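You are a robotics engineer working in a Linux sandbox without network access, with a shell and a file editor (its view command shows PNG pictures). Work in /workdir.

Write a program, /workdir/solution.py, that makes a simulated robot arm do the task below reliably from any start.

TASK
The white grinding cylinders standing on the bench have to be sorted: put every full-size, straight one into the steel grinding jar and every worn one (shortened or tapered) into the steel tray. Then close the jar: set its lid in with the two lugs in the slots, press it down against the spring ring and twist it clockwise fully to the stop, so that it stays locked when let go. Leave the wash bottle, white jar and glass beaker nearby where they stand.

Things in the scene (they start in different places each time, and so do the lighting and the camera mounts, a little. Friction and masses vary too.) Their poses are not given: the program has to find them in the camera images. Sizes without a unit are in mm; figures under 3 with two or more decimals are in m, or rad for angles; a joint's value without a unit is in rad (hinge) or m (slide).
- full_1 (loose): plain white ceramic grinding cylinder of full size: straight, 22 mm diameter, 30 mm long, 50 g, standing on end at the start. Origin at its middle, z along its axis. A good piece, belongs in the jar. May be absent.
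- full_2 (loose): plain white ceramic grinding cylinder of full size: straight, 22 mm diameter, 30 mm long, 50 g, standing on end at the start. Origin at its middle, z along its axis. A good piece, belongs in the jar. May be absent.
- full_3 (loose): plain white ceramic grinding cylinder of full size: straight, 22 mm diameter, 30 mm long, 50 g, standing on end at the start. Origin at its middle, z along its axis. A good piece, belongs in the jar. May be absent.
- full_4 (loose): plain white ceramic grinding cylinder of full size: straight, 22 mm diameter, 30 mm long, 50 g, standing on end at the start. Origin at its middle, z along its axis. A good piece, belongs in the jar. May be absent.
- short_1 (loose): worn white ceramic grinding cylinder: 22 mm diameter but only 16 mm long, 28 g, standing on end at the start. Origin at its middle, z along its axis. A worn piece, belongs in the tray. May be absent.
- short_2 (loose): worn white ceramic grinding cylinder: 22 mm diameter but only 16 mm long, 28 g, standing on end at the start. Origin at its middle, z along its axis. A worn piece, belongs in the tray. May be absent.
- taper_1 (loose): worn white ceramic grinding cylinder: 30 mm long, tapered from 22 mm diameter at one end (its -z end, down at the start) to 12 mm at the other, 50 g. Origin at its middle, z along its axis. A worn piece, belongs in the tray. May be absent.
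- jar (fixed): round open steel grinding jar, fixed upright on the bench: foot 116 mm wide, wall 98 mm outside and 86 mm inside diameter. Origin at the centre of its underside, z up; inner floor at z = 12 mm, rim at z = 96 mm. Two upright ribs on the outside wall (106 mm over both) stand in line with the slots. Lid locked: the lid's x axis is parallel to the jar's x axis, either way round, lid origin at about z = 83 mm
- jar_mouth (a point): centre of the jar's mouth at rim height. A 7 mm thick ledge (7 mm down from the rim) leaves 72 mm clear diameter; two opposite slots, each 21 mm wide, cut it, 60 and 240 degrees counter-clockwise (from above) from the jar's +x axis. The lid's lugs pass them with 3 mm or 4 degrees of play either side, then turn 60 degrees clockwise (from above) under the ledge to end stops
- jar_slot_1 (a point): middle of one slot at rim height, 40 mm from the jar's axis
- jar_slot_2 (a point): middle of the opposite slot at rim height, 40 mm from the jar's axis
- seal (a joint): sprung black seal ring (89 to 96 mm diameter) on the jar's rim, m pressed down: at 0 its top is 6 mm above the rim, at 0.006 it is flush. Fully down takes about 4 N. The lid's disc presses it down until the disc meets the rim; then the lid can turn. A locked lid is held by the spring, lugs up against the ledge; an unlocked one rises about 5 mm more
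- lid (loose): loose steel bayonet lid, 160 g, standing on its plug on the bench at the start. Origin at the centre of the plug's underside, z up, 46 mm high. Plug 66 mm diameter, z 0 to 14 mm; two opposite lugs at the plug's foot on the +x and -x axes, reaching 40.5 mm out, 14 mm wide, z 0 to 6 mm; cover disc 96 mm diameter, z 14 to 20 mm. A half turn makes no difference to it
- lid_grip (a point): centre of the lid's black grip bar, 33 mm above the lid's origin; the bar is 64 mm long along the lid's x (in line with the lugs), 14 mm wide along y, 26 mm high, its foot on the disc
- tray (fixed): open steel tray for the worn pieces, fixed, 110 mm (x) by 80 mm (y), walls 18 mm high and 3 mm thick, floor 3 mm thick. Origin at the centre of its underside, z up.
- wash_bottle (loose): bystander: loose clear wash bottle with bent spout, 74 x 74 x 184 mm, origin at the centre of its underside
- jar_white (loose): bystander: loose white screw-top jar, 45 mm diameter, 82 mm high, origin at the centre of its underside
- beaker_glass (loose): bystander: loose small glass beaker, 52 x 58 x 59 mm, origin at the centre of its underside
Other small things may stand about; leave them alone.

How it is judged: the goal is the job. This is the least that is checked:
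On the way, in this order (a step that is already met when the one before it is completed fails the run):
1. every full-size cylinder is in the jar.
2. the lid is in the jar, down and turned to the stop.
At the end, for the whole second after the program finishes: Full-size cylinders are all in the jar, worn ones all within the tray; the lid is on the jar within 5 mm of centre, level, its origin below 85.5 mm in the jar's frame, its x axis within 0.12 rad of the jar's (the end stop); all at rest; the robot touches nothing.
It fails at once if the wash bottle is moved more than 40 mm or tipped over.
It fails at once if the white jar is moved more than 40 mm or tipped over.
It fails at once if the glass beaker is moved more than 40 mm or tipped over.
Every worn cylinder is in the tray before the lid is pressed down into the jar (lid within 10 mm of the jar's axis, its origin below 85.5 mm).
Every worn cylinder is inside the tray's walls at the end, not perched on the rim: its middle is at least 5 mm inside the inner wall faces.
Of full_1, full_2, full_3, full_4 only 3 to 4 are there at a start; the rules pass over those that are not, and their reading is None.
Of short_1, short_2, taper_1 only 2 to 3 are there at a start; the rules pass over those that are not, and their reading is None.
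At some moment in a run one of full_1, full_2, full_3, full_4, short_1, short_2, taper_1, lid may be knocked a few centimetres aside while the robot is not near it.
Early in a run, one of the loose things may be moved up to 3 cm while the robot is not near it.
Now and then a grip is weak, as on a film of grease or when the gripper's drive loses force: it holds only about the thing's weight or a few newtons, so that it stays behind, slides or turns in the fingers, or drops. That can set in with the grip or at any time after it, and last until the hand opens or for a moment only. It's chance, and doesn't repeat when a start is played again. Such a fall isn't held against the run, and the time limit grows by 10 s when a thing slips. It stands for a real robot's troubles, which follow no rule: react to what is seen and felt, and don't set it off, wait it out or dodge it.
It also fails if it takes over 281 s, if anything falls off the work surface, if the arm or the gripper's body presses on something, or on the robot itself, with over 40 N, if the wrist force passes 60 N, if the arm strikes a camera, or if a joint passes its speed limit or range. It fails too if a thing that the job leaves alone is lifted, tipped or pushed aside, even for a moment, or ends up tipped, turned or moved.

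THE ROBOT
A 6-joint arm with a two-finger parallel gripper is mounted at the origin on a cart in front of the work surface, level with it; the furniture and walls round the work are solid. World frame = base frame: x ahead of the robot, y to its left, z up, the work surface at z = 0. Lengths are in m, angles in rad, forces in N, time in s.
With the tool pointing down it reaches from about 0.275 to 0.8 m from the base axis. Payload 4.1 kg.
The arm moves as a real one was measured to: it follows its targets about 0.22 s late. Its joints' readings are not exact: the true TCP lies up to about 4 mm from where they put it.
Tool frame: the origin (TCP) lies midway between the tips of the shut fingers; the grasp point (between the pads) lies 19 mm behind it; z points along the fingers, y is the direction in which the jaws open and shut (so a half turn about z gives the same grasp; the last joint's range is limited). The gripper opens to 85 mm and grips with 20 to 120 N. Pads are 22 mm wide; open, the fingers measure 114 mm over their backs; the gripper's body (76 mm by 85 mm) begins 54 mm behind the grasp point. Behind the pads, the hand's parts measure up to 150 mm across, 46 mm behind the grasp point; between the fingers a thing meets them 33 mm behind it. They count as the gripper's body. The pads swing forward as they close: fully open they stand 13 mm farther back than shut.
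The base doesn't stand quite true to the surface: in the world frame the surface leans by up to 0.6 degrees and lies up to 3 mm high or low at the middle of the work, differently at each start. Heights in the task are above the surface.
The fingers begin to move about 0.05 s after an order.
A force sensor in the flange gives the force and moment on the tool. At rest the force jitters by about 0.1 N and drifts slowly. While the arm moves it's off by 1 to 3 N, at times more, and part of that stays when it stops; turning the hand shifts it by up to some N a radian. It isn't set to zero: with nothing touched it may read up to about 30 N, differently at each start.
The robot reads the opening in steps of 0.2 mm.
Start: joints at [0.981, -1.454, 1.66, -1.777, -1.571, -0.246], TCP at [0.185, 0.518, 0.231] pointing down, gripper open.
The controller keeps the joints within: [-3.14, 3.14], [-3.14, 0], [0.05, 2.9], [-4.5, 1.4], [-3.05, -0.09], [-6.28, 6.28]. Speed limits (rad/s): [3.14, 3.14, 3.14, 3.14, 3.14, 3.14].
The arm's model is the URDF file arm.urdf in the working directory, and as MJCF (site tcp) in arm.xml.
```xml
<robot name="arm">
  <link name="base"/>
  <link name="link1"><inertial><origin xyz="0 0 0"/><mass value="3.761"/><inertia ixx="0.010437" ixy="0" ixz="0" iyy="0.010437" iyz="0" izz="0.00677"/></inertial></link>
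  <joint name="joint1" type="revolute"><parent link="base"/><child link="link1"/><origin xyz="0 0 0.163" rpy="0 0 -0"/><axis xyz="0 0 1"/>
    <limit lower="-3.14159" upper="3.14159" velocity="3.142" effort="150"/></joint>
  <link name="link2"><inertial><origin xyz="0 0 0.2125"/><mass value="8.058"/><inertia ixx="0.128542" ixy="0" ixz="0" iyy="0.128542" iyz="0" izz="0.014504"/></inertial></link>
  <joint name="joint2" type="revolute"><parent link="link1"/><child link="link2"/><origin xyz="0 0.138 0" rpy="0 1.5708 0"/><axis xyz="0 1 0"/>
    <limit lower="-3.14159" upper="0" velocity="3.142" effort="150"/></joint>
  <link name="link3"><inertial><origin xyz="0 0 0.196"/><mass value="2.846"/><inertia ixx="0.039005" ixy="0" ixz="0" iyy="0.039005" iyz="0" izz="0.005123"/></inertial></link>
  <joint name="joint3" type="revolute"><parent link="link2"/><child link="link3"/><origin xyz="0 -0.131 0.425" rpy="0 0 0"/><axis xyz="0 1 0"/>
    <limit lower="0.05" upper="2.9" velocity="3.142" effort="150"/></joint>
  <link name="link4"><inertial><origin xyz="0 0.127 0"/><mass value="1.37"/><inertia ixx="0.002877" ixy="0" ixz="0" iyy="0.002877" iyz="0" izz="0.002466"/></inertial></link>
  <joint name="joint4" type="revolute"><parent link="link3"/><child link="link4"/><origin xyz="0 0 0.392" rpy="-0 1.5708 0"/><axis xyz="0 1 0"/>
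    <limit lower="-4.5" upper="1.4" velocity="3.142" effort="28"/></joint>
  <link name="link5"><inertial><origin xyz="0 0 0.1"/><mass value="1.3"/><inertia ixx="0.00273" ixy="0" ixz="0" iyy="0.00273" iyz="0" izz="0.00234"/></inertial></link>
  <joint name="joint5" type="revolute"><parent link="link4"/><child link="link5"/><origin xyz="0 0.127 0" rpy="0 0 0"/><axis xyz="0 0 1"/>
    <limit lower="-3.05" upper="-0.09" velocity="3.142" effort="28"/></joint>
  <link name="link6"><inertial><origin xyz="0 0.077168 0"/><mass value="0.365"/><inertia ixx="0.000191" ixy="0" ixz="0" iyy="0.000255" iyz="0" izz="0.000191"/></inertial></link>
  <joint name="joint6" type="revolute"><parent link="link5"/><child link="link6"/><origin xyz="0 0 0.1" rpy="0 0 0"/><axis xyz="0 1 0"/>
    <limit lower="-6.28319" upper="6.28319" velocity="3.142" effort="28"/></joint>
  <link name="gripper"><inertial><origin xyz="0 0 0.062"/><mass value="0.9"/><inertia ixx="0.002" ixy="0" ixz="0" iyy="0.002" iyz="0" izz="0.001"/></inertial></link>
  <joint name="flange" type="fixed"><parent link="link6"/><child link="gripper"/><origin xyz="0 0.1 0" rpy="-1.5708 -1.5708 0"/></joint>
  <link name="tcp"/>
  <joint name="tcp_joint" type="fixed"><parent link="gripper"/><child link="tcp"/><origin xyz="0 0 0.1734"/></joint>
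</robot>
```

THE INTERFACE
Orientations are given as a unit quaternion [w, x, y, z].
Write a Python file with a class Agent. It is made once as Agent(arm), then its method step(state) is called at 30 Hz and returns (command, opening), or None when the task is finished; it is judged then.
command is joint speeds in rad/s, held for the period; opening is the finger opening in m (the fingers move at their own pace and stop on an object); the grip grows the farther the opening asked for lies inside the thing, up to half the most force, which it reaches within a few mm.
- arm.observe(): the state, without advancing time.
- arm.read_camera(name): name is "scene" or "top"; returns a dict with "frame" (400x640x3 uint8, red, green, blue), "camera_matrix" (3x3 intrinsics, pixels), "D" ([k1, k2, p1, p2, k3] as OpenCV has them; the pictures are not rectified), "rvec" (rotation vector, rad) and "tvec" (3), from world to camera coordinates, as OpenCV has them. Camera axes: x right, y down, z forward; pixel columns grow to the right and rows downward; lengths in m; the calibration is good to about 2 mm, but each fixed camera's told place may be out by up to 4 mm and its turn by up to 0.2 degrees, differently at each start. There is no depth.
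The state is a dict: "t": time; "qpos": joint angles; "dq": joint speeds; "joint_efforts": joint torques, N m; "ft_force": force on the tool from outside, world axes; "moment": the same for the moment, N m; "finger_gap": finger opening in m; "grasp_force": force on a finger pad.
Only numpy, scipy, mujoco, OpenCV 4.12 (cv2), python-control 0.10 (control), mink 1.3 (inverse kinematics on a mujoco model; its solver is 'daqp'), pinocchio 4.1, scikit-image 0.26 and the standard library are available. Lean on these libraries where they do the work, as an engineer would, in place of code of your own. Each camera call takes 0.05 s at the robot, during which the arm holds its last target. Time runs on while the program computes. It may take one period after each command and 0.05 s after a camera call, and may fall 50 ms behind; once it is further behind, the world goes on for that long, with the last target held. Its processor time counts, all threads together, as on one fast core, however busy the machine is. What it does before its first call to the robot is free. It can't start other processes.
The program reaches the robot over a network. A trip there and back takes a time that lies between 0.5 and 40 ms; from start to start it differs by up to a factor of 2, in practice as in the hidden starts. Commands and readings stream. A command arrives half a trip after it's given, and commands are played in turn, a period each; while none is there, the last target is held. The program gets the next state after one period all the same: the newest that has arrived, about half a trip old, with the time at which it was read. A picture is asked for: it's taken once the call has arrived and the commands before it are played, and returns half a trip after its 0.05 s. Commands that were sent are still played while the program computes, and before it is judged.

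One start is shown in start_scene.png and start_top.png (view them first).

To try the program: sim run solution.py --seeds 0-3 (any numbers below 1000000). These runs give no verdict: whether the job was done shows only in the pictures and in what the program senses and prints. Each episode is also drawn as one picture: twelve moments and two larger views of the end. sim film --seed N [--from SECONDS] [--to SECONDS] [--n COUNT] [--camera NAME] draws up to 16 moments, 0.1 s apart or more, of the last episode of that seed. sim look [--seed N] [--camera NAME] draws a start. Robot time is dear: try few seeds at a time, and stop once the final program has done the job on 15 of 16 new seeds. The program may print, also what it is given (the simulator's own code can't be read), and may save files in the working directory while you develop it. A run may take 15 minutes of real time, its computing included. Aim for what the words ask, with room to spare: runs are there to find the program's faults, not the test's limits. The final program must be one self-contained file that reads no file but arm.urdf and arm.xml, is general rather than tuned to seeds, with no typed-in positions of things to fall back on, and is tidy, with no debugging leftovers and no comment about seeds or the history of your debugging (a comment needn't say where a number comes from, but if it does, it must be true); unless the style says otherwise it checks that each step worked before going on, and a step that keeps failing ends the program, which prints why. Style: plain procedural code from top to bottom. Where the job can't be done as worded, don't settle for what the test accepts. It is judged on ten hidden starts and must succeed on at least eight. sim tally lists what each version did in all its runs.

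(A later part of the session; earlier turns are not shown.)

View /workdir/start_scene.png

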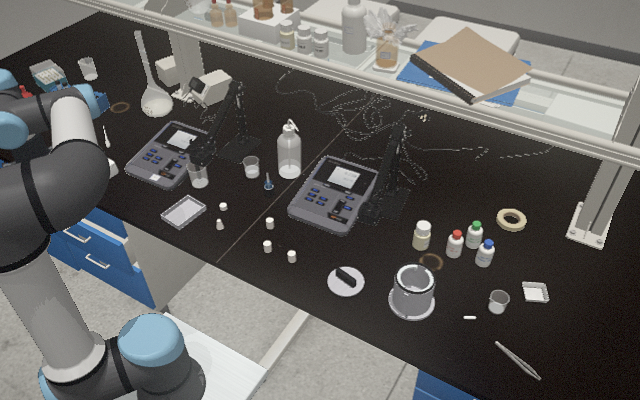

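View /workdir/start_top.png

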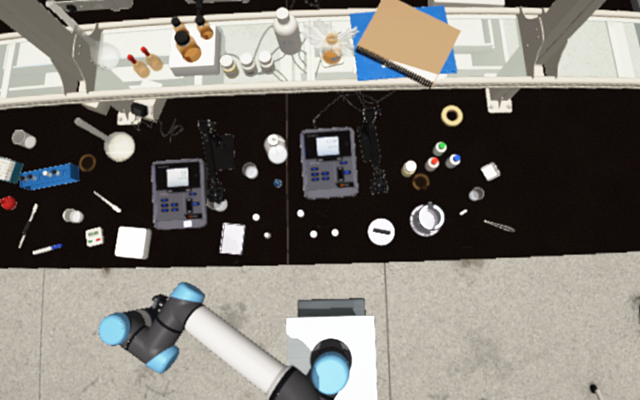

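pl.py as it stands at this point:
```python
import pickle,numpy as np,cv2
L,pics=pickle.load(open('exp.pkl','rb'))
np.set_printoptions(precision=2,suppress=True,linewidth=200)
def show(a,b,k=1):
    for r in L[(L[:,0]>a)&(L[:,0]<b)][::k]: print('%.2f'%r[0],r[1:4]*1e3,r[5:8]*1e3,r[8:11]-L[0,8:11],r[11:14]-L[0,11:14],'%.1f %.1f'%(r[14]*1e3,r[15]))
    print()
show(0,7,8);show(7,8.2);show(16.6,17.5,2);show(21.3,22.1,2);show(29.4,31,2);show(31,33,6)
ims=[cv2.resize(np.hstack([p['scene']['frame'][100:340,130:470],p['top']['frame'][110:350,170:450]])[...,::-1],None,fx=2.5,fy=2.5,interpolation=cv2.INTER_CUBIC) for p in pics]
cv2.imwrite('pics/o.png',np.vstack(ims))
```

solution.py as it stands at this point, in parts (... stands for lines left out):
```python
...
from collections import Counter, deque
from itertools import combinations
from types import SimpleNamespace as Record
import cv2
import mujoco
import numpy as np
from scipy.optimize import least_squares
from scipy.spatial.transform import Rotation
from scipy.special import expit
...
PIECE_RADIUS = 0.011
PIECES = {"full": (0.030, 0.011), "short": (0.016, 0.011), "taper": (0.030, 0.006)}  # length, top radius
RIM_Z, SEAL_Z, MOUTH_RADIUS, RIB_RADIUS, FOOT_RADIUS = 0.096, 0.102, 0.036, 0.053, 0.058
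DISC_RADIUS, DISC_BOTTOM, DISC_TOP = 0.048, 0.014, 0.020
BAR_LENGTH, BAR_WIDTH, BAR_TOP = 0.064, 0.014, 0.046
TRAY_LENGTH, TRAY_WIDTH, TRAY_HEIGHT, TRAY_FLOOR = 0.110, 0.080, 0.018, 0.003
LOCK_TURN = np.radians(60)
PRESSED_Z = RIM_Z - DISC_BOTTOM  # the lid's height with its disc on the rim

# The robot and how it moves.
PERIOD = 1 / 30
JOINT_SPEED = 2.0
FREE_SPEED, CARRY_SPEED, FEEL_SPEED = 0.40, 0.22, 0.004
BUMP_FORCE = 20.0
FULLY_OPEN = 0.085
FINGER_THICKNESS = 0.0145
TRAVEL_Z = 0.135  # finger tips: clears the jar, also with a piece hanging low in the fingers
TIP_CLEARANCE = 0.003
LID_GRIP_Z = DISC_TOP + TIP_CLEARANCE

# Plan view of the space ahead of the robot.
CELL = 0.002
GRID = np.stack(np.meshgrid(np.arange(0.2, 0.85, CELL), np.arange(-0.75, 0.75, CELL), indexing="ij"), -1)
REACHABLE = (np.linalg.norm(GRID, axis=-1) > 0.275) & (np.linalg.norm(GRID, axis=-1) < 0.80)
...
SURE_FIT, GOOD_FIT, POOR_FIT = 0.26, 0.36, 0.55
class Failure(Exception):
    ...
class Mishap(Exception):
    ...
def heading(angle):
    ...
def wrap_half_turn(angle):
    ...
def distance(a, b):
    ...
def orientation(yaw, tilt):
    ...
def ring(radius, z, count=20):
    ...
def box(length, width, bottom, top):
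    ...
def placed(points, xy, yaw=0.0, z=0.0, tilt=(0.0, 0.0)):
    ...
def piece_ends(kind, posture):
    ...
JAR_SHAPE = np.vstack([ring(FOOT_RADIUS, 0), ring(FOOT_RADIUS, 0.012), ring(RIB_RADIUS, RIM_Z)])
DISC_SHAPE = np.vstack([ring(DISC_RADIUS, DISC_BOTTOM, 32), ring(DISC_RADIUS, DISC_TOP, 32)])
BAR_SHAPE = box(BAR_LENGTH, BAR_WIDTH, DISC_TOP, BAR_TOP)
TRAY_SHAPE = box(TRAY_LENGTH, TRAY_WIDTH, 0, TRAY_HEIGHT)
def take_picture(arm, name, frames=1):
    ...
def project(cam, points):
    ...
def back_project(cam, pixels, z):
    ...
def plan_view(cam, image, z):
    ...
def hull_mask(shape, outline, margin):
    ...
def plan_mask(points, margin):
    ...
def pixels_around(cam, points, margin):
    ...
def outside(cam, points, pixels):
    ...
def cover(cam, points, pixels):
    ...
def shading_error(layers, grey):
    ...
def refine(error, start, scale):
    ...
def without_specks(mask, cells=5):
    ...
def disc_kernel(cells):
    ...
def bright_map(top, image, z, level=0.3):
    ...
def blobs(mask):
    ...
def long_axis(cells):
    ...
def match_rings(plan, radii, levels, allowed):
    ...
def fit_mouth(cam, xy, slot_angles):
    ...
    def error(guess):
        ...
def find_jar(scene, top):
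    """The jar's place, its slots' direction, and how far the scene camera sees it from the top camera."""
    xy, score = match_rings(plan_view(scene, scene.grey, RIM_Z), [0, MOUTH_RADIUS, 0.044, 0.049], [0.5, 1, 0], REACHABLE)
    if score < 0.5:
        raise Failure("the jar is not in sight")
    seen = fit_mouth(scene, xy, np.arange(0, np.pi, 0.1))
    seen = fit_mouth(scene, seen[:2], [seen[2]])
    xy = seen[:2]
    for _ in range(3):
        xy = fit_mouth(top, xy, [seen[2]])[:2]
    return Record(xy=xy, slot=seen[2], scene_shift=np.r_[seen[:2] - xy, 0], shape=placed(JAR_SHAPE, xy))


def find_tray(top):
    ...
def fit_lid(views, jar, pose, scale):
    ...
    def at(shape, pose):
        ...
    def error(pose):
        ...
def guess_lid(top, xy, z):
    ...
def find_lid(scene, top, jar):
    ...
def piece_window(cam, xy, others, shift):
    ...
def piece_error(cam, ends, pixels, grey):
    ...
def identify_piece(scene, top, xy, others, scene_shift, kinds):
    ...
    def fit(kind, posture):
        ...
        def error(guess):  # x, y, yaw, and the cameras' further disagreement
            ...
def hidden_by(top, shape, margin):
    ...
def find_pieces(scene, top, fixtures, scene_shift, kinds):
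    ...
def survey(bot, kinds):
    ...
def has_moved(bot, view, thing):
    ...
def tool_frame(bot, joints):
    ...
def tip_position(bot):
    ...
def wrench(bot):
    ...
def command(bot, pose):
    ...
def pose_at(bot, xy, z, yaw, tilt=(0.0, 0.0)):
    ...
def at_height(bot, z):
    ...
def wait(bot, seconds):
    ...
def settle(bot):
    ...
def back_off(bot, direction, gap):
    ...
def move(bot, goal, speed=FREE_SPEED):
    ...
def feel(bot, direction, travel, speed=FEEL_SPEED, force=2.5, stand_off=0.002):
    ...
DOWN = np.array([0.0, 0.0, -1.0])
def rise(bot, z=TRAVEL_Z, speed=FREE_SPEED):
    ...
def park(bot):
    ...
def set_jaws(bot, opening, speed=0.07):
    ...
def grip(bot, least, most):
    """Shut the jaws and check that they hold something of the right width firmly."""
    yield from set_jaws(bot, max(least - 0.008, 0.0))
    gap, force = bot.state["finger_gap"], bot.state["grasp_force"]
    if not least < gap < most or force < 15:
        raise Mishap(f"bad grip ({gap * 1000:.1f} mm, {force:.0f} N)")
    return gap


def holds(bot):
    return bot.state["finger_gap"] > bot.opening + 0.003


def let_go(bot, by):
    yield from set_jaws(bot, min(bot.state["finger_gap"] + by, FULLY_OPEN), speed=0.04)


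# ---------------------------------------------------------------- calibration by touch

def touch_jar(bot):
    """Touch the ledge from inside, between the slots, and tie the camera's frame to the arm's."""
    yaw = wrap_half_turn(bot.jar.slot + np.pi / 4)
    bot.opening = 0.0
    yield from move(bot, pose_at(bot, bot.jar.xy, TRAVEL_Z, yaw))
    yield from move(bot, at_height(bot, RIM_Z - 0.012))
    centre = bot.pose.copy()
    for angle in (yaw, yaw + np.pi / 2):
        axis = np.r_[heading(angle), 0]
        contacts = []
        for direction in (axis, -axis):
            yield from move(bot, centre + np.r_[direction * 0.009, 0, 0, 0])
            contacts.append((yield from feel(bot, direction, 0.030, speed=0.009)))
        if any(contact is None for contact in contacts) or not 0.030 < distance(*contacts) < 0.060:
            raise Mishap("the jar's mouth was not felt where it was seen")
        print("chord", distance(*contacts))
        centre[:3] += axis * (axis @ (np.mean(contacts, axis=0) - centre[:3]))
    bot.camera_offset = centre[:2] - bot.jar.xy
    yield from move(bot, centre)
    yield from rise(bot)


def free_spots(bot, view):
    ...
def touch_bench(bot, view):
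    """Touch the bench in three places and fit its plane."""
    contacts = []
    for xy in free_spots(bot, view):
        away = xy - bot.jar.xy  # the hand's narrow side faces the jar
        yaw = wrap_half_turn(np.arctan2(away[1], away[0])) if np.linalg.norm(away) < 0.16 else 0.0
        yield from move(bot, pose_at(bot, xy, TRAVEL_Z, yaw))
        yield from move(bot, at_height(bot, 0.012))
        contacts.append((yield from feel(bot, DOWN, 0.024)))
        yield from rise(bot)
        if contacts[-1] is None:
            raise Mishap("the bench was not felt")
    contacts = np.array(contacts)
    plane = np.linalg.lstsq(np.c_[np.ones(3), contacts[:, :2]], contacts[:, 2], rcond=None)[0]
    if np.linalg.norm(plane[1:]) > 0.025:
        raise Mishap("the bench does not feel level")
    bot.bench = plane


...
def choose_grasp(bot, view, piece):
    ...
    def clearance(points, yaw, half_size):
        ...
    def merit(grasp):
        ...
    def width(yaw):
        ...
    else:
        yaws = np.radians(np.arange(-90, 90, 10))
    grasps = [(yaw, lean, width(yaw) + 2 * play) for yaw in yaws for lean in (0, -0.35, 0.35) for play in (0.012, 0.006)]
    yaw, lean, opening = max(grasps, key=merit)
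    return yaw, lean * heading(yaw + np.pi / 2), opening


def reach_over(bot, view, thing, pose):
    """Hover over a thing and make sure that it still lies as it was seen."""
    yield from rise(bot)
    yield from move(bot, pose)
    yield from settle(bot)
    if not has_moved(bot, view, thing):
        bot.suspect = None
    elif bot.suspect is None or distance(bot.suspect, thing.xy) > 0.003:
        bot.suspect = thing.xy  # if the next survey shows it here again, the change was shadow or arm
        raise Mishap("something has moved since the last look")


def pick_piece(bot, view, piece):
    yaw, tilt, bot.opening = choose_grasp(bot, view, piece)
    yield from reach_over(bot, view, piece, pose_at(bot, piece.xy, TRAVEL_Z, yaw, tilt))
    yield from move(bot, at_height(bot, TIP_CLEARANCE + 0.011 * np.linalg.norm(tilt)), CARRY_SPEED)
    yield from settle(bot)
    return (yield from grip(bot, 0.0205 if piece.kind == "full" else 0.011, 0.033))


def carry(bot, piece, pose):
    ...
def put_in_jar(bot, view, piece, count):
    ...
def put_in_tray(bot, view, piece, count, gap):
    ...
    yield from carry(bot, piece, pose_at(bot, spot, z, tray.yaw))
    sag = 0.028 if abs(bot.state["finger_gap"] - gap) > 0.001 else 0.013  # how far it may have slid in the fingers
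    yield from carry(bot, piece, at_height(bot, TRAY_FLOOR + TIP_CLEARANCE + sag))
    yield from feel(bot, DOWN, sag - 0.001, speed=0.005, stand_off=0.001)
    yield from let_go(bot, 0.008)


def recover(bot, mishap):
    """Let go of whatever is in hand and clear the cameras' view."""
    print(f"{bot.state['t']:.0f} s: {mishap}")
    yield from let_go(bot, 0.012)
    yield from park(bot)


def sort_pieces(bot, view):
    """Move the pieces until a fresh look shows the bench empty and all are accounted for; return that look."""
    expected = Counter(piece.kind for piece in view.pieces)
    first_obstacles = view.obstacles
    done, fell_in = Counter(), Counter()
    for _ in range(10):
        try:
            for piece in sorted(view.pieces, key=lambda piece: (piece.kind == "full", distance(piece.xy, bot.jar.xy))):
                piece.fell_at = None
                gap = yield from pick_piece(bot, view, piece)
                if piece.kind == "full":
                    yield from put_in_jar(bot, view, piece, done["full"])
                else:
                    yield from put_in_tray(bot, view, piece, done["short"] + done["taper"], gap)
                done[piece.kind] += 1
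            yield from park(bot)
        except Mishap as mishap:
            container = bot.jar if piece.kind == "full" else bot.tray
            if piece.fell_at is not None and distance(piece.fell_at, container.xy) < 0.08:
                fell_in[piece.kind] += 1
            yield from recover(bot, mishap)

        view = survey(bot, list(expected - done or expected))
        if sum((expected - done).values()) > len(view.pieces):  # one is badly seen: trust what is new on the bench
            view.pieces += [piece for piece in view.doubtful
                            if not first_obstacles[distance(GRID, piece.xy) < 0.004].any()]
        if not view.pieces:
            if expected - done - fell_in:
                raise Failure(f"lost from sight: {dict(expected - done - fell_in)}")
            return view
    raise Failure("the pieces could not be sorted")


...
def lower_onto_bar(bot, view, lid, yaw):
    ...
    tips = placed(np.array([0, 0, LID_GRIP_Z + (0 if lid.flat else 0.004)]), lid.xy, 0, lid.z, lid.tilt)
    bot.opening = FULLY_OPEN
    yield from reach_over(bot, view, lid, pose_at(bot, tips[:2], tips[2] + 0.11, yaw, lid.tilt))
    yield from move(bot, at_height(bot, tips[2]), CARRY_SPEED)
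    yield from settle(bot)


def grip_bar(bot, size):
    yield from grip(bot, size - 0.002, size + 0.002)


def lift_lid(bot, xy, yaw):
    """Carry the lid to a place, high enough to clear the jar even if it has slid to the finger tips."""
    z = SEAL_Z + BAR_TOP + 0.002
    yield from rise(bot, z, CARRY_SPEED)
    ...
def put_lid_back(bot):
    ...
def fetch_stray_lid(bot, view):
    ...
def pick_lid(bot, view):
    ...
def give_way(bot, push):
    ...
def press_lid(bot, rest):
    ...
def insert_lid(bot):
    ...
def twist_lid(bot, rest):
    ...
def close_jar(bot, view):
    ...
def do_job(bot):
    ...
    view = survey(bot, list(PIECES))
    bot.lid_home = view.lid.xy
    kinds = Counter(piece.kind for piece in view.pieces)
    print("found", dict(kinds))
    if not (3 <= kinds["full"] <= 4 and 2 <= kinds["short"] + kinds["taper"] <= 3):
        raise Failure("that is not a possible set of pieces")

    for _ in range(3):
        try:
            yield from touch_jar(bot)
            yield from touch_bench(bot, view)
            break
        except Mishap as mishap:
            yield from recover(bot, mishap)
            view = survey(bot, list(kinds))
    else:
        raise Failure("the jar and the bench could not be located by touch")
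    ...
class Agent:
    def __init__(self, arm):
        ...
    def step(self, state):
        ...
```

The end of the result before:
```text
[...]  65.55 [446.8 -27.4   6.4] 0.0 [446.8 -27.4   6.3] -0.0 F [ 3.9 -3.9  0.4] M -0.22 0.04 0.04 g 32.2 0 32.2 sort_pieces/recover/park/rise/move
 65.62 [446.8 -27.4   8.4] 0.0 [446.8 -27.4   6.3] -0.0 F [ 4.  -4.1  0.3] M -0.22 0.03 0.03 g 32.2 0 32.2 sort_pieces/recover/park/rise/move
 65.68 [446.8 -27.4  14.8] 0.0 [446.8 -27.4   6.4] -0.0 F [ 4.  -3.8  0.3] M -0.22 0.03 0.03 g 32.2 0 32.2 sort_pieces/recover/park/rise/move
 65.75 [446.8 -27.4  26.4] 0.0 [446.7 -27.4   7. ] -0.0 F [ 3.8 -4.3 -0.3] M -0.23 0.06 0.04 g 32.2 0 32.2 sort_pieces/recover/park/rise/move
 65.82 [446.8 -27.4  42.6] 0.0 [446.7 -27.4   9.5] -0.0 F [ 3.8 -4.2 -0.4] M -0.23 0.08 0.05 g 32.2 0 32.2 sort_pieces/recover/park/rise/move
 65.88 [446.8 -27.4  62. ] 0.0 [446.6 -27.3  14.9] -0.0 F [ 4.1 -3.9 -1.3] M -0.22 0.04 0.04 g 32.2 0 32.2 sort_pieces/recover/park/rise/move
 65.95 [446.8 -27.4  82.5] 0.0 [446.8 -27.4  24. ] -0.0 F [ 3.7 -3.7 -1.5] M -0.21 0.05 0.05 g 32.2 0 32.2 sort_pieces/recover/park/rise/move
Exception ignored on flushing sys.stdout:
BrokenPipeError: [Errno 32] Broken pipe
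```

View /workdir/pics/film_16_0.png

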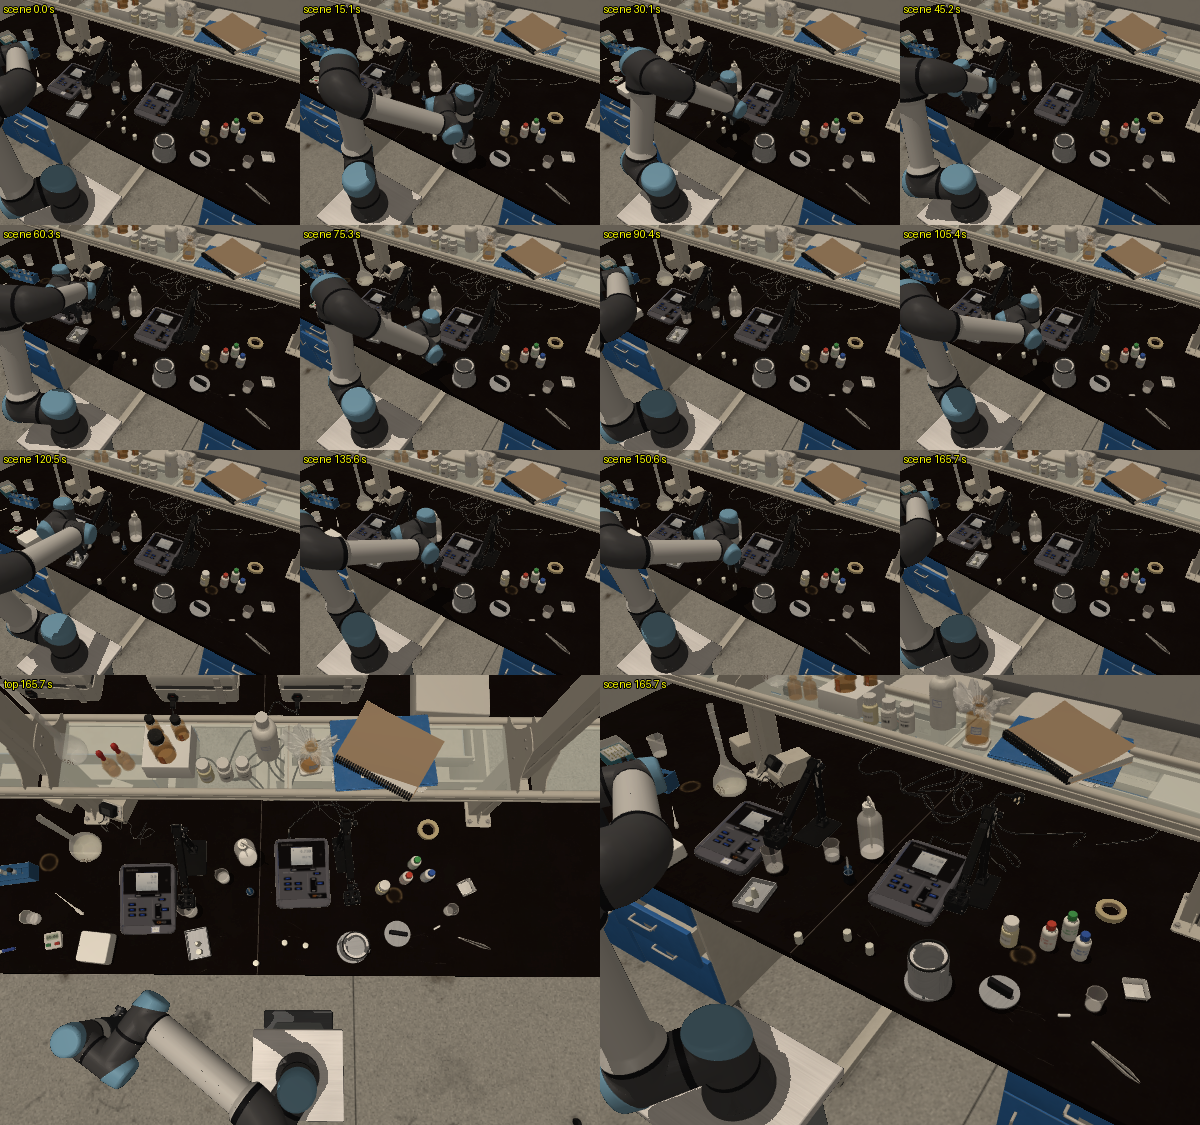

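```bash
cd /workdir; cat > vw.py <<'E'
import pickle,sys,cv2,numpy as np
log,pics=pickle.load(open(sys.argv[1],'rb'))
tops=[i for i,p in enumerate(pics) if p[1]=='top'][1:]
print([round(pics[i][0]) for i in tops])
sel=[tops[int(k)] for k in sys.argv[2].split(',')] if len(sys.argv)>2 else tops
ims=[]
for i in sel:
    im=cv2.resize(np.hstack([pics[i-1][2]['frame'][170:335,140:460],pics[i][2]['frame'][140:305,200:470]])[...,::-1],None,fx=3,fy=3,interpolation=cv2.INTER_CUBIC)
    cv2.putText(im,'%.0f'%pics[i][0],(5,25),0,1,(0,255,255),2); ims.append(im)
cv2.imwrite('pics/o.png',np.vstack(ims))
E
python3 vw.py logs/j445_198.pkl 0,1,-1
cat > ts.py <<'E'
import pickle,sys,time
from solution import *
np.set_printoptions(precision=1,suppress=True,linewidth=200)
log,pics=pickle.load(open(sys.argv[1],'rb'))
class A:
    def read_camera(s,n):
        while pics[s.i][1]!=n: s.i+=1
        s.i+=1; return pics[s.i-1][2]
a=A(); a.i=0
sc,tp=take_picture(a,'scene',3),take_picture(a,'top')
bot=Record(arm=a,jar=find_jar(sc,tp),tray=find_tray(tp))
for i in [i for i,p in enumerate(pics) if p[1]=='top'][1:]:
    a.i=i-2
    try: v=survey(bot,list(PIECES))
    except Failure as e: print(pics[i][0],e); continue
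    l=v.lid
    print('%.0f'%pics[i][0],'lid',l.xy*1e3,'z%.1f'%(l.z*1e3),np.degrees(l.tilt),'yaw %.1f'%np.degrees(wrap_half_turn(l.yaw-bot.jar.slot+LOCK_TURN)),'%.2f'%l.misfit,' '.join('%s%s%s%.2f'%(p.kind[0],'L'*p.lying,np.round(p.xy*1e3).astype(int),p.misfit) for p in v.pieces+v.doubtful))
E
python3 ts.py logs/j445_198.pkl
```

View /workdir/pics/o.png

```text
[0, 69, 80, 91, 101, 112, 122, 132, 143, 153, 164]
0 lid [ 494.8 -362.7] z0.0 [0. 0.] yaw 73.0 0.19 f[450 -25]0.16 f[452 145]0.20 f[460  52]0.15 s[538 105]0.15 t[539 183]0.17
69 lid [ 494.8 -362.7] z0.0 [0. 0.] yaw 73.2 0.19 f[386 155]0.20 f[450 -25]0.15 f[460  52]0.15
80 lid [ 494.8 -362.7] z0.0 [0. 0.] yaw 73.2 0.19 f[386 155]0.20 f[450 -25]0.15 f[460  52]0.16
91 lid [ 494.8 -362.7] z0.0 [0. 0.] yaw 73.2 0.19 f[386 155]0.20 f[450 -25]0.15 f[460  52]0.15
101 lid [ 494.8 -362.7] z0.0 [0. 0.] yaw 73.2 0.19 f[386 155]0.20 f[450 -25]0.15 f[460  52]0.15
112 lid [ 494.8 -362.7] z0.0 [0. 0.] yaw 73.2 0.19 f[386 155]0.20 f[450 -25]0.15 f[460  52]0.15
122 lid [ 494.8 -362.7] z0.0 [0. 0.] yaw 73.2 0.19 f[386 155]0.20 f[450 -25]0.15 f[460  52]0.15
132 lid [ 494.8 -362.7] z0.0 [0. 0.] yaw 73.2 0.19 f[386 155]0.20 f[450 -25]0.15 f[460  52]0.16
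143 lid [ 494.8 -362.7] z0.0 [0. 0.] yaw 73.2 0.19 f[386 155]0.20 f[450 -25]0.15 f[460  52]0.15
153 lid [ 494.8 -362.7] z0.0 [0. 0.] yaw 73.2 0.19 f[386 155]0.20 f[450 -25]0.15 f[460  52]0.15
164 lid [ 494.8 -362.7] z0.0 [0. 0.] yaw 73.2 0.19 f[386 155]0.20 f[450 -25]0.15 f[460  52]0.15
```

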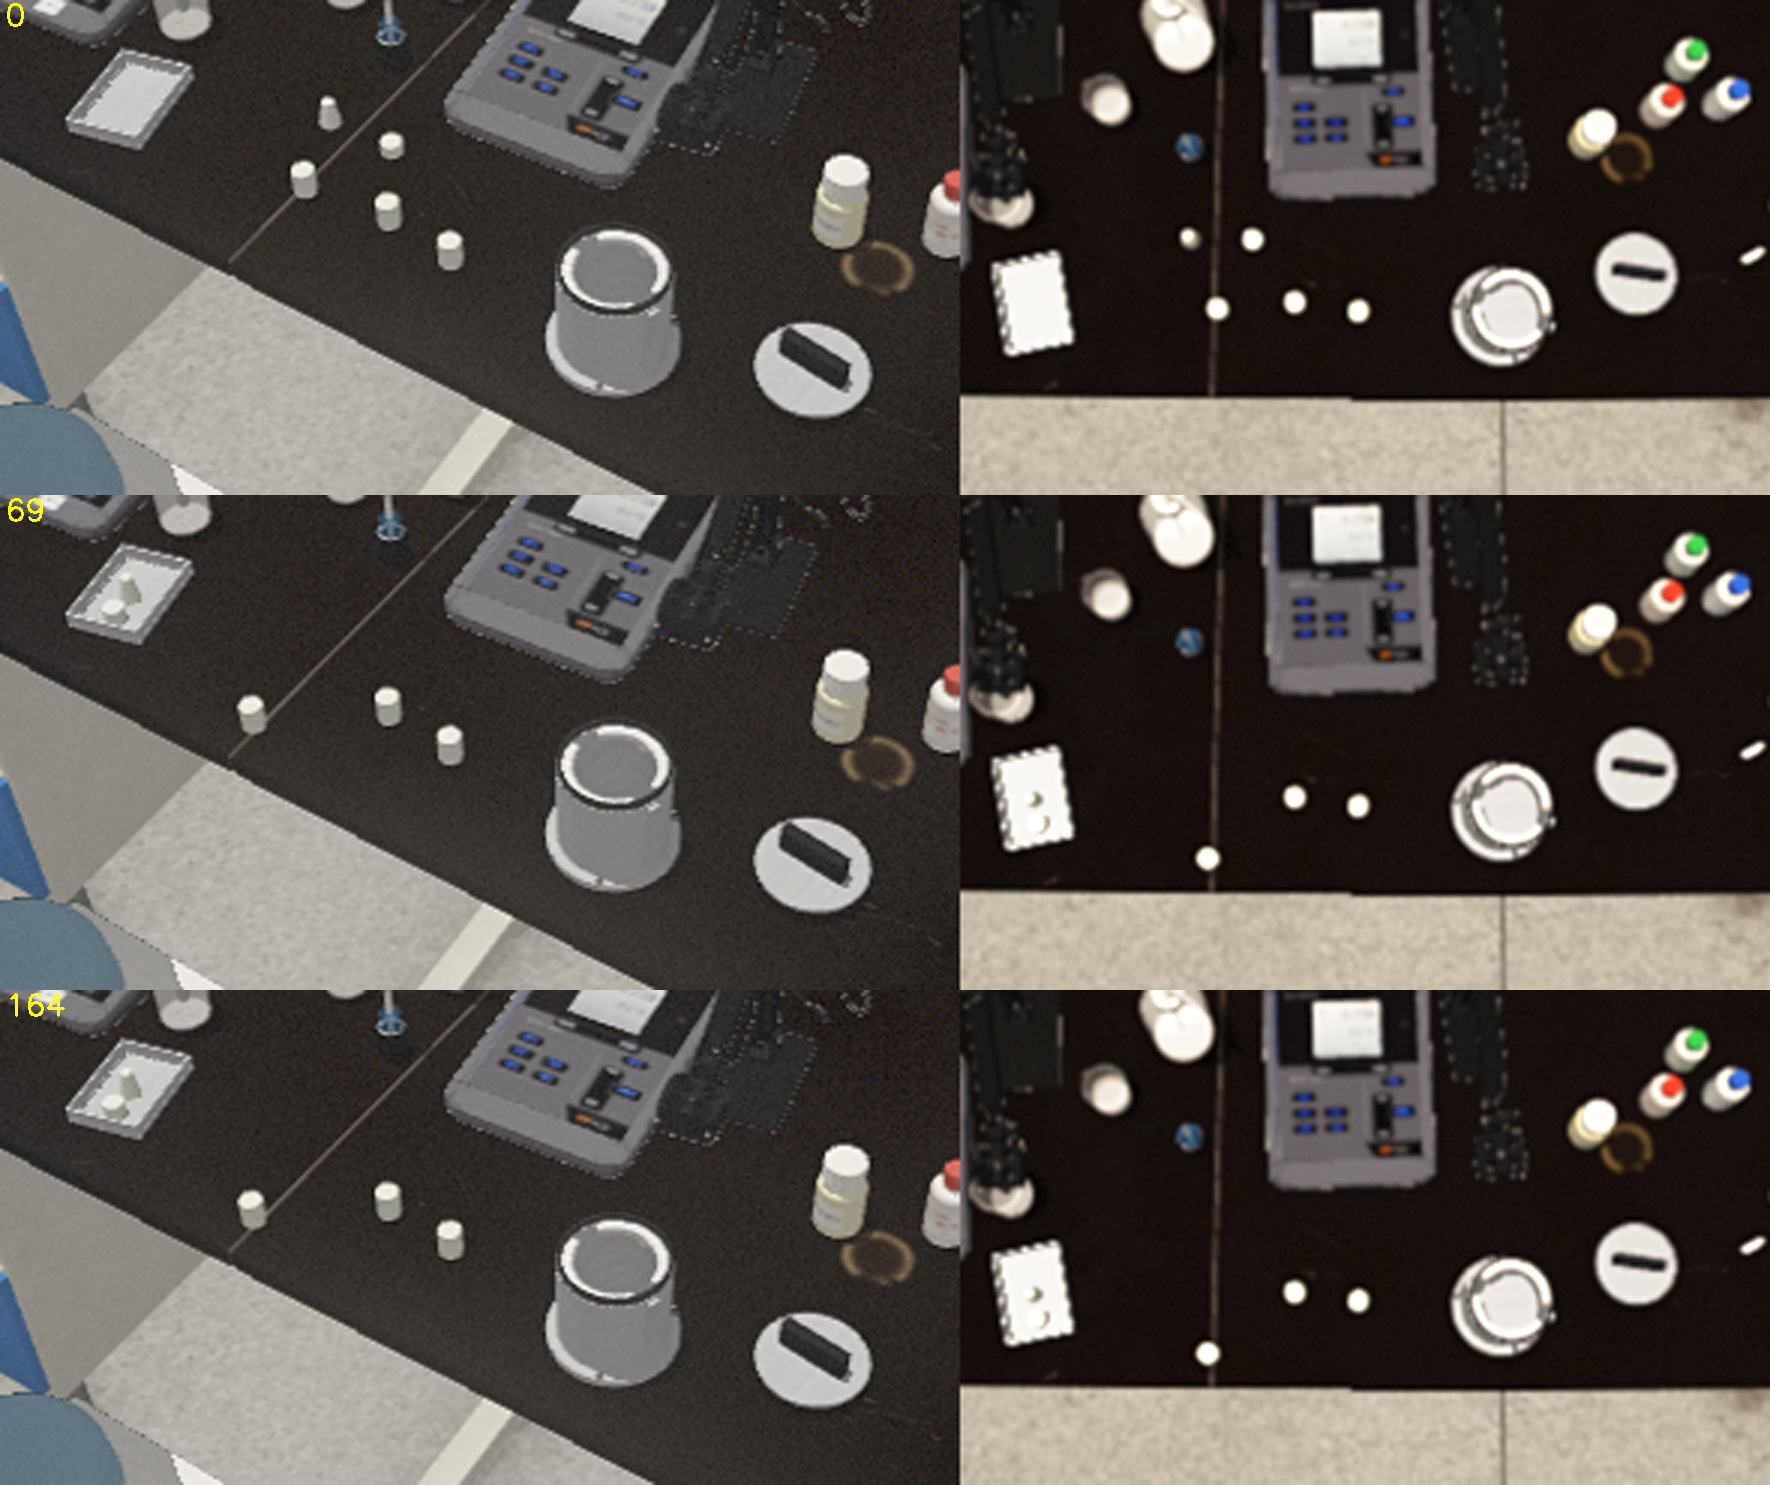

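```bash
cd /workdir; python3 - <<'E'
s=open('solution.py').read()
def rep(a,b):
    global s
    assert s.count(a)==1,a
    s=s.replace(a,b)
rep('''    """Shut the jaws and check that they hold something of the right width firmly."""
    yield from set_jaws(bot, max(least - 0.008, 0.0))
    gap, force = bot.state["finger_gap"], bot.state["grasp_force"]
    if not least < gap < most or force < 15:
''','''    """Shut the jaws and check that they firmly hold something of a width between least and most."""
    yield from set_jaws(bot, max(least - 0.010, 0.0))
    gap, force = bot.state["finger_gap"], bot.state["grasp_force"]
    if not least - FINGER_GIVE < gap < most or force < 15:
''')
rep("FINGER_THICKNESS = 0.0145\n","FINGER_THICKNESS = 0.0145\nFINGER_GIVE = 0.0035  # under a firm grip the gap may read this much less than the thing's width\n")
rep("0.0205 if piece.kind == \"full\" else 0.011, 0.033","2 * PIECE_RADIUS if piece.kind == \"full\" else 0.012, 0.033")
rep('''def grip_bar(bot, size):
    yield from grip(bot, size - 0.002, size + 0.002)
''','''def grip_bar(bot, size):
    yield from grip(bot, size, size + 0.001)
''')
i=s.index("def reach_over"); j=s.index("def pick_piece")
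ro=s[i:j]; s=s[:i]+s[j:]
i=s.index("def recover"); j=s.index("def sort_pieces")
rc=s[i:j]; s=s[:i]+s[j:]
rep("# ---------------------------------------------------------------- calibration by touch",ro+rc+"# ---------------------------------------------------------------- calibration by touch")
rep('''        yield from move(bot, pose_at(bot, xy, TRAVEL_Z, yaw))
        yield from move(bot, at_height(bot, 0.012))
''','''        spot = Record(xy=xy, shape=placed(ring(PIECE_RADIUS, 0), xy))
        yield from reach_over(bot, view, spot, pose_at(bot, xy, TRAVEL_Z, yaw))
        yield from move(bot, at_height(bot, 0.012))
''')
rep('''        contacts.append((yield from feel(bot, DOWN, 0.024)))
        yield from rise(bot)
''','''        contacts.append((yield from feel(bot, DOWN, 0.024)))
''')
rep('''    for _ in range(3):
        try:
            yield from touch_jar(bot)
            yield from touch_bench(bot, view)
''','''    jar_located = False
    for _ in range(4):
        try:
            if not jar_located:
                yield from touch_jar(bot)
                jar_located = True
            yield from touch_bench(bot, view)
''')
rep('''    yield from move(bot, centre)
    yield from rise(bot)
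''','''    yield from move(bot, centre)
''')
rep("        print(\"chord\", distance(*contacts))\n","")
rep("    for _ in range(10):\n","    for _ in range(8):\n")
open('solution.py','w').write(s)
E
cat solution.py devtail.py > dev.py; time sim run dev.py --seeds 0
```

```text
seed 0: ran (140.31 s, 1.5 s of it while the program computed)
  peaks (forces smoothed over 0.04 s; joint_speed as a share of its limit): {'wrist_N': 12.97, 'joint_speed': 0.63}
  printed:
    found {'full': 3, 'short': 1, 'taper': 1}
    cal 37.3 [-0.00294622 -0.00249413] [0.00328978 0.00039133 0.00538476]
    83 s: something has moved since the last look
    lid [ 0.04996993 -0.16425725] 0.0 [0. 0.] 0.1904015401590714 73.18665591090081
    pressed 0.08199642032887572
    stop True -2.8485793347102826
    lid [0.00029181 0.00011823] 0.08409216968325678 [0.01186378 0.0357174 ] 0.2820599278766934 0.09588161702223111
    139 s: pieces sorted, lid locked
    /workdir/logs/j445_198.pkl
seed 0 drawn, picture: /workdir/pics/film_17_0.png
1 run

real	5m4.919s
user	0m0.044s
sys	0m0.012s
```

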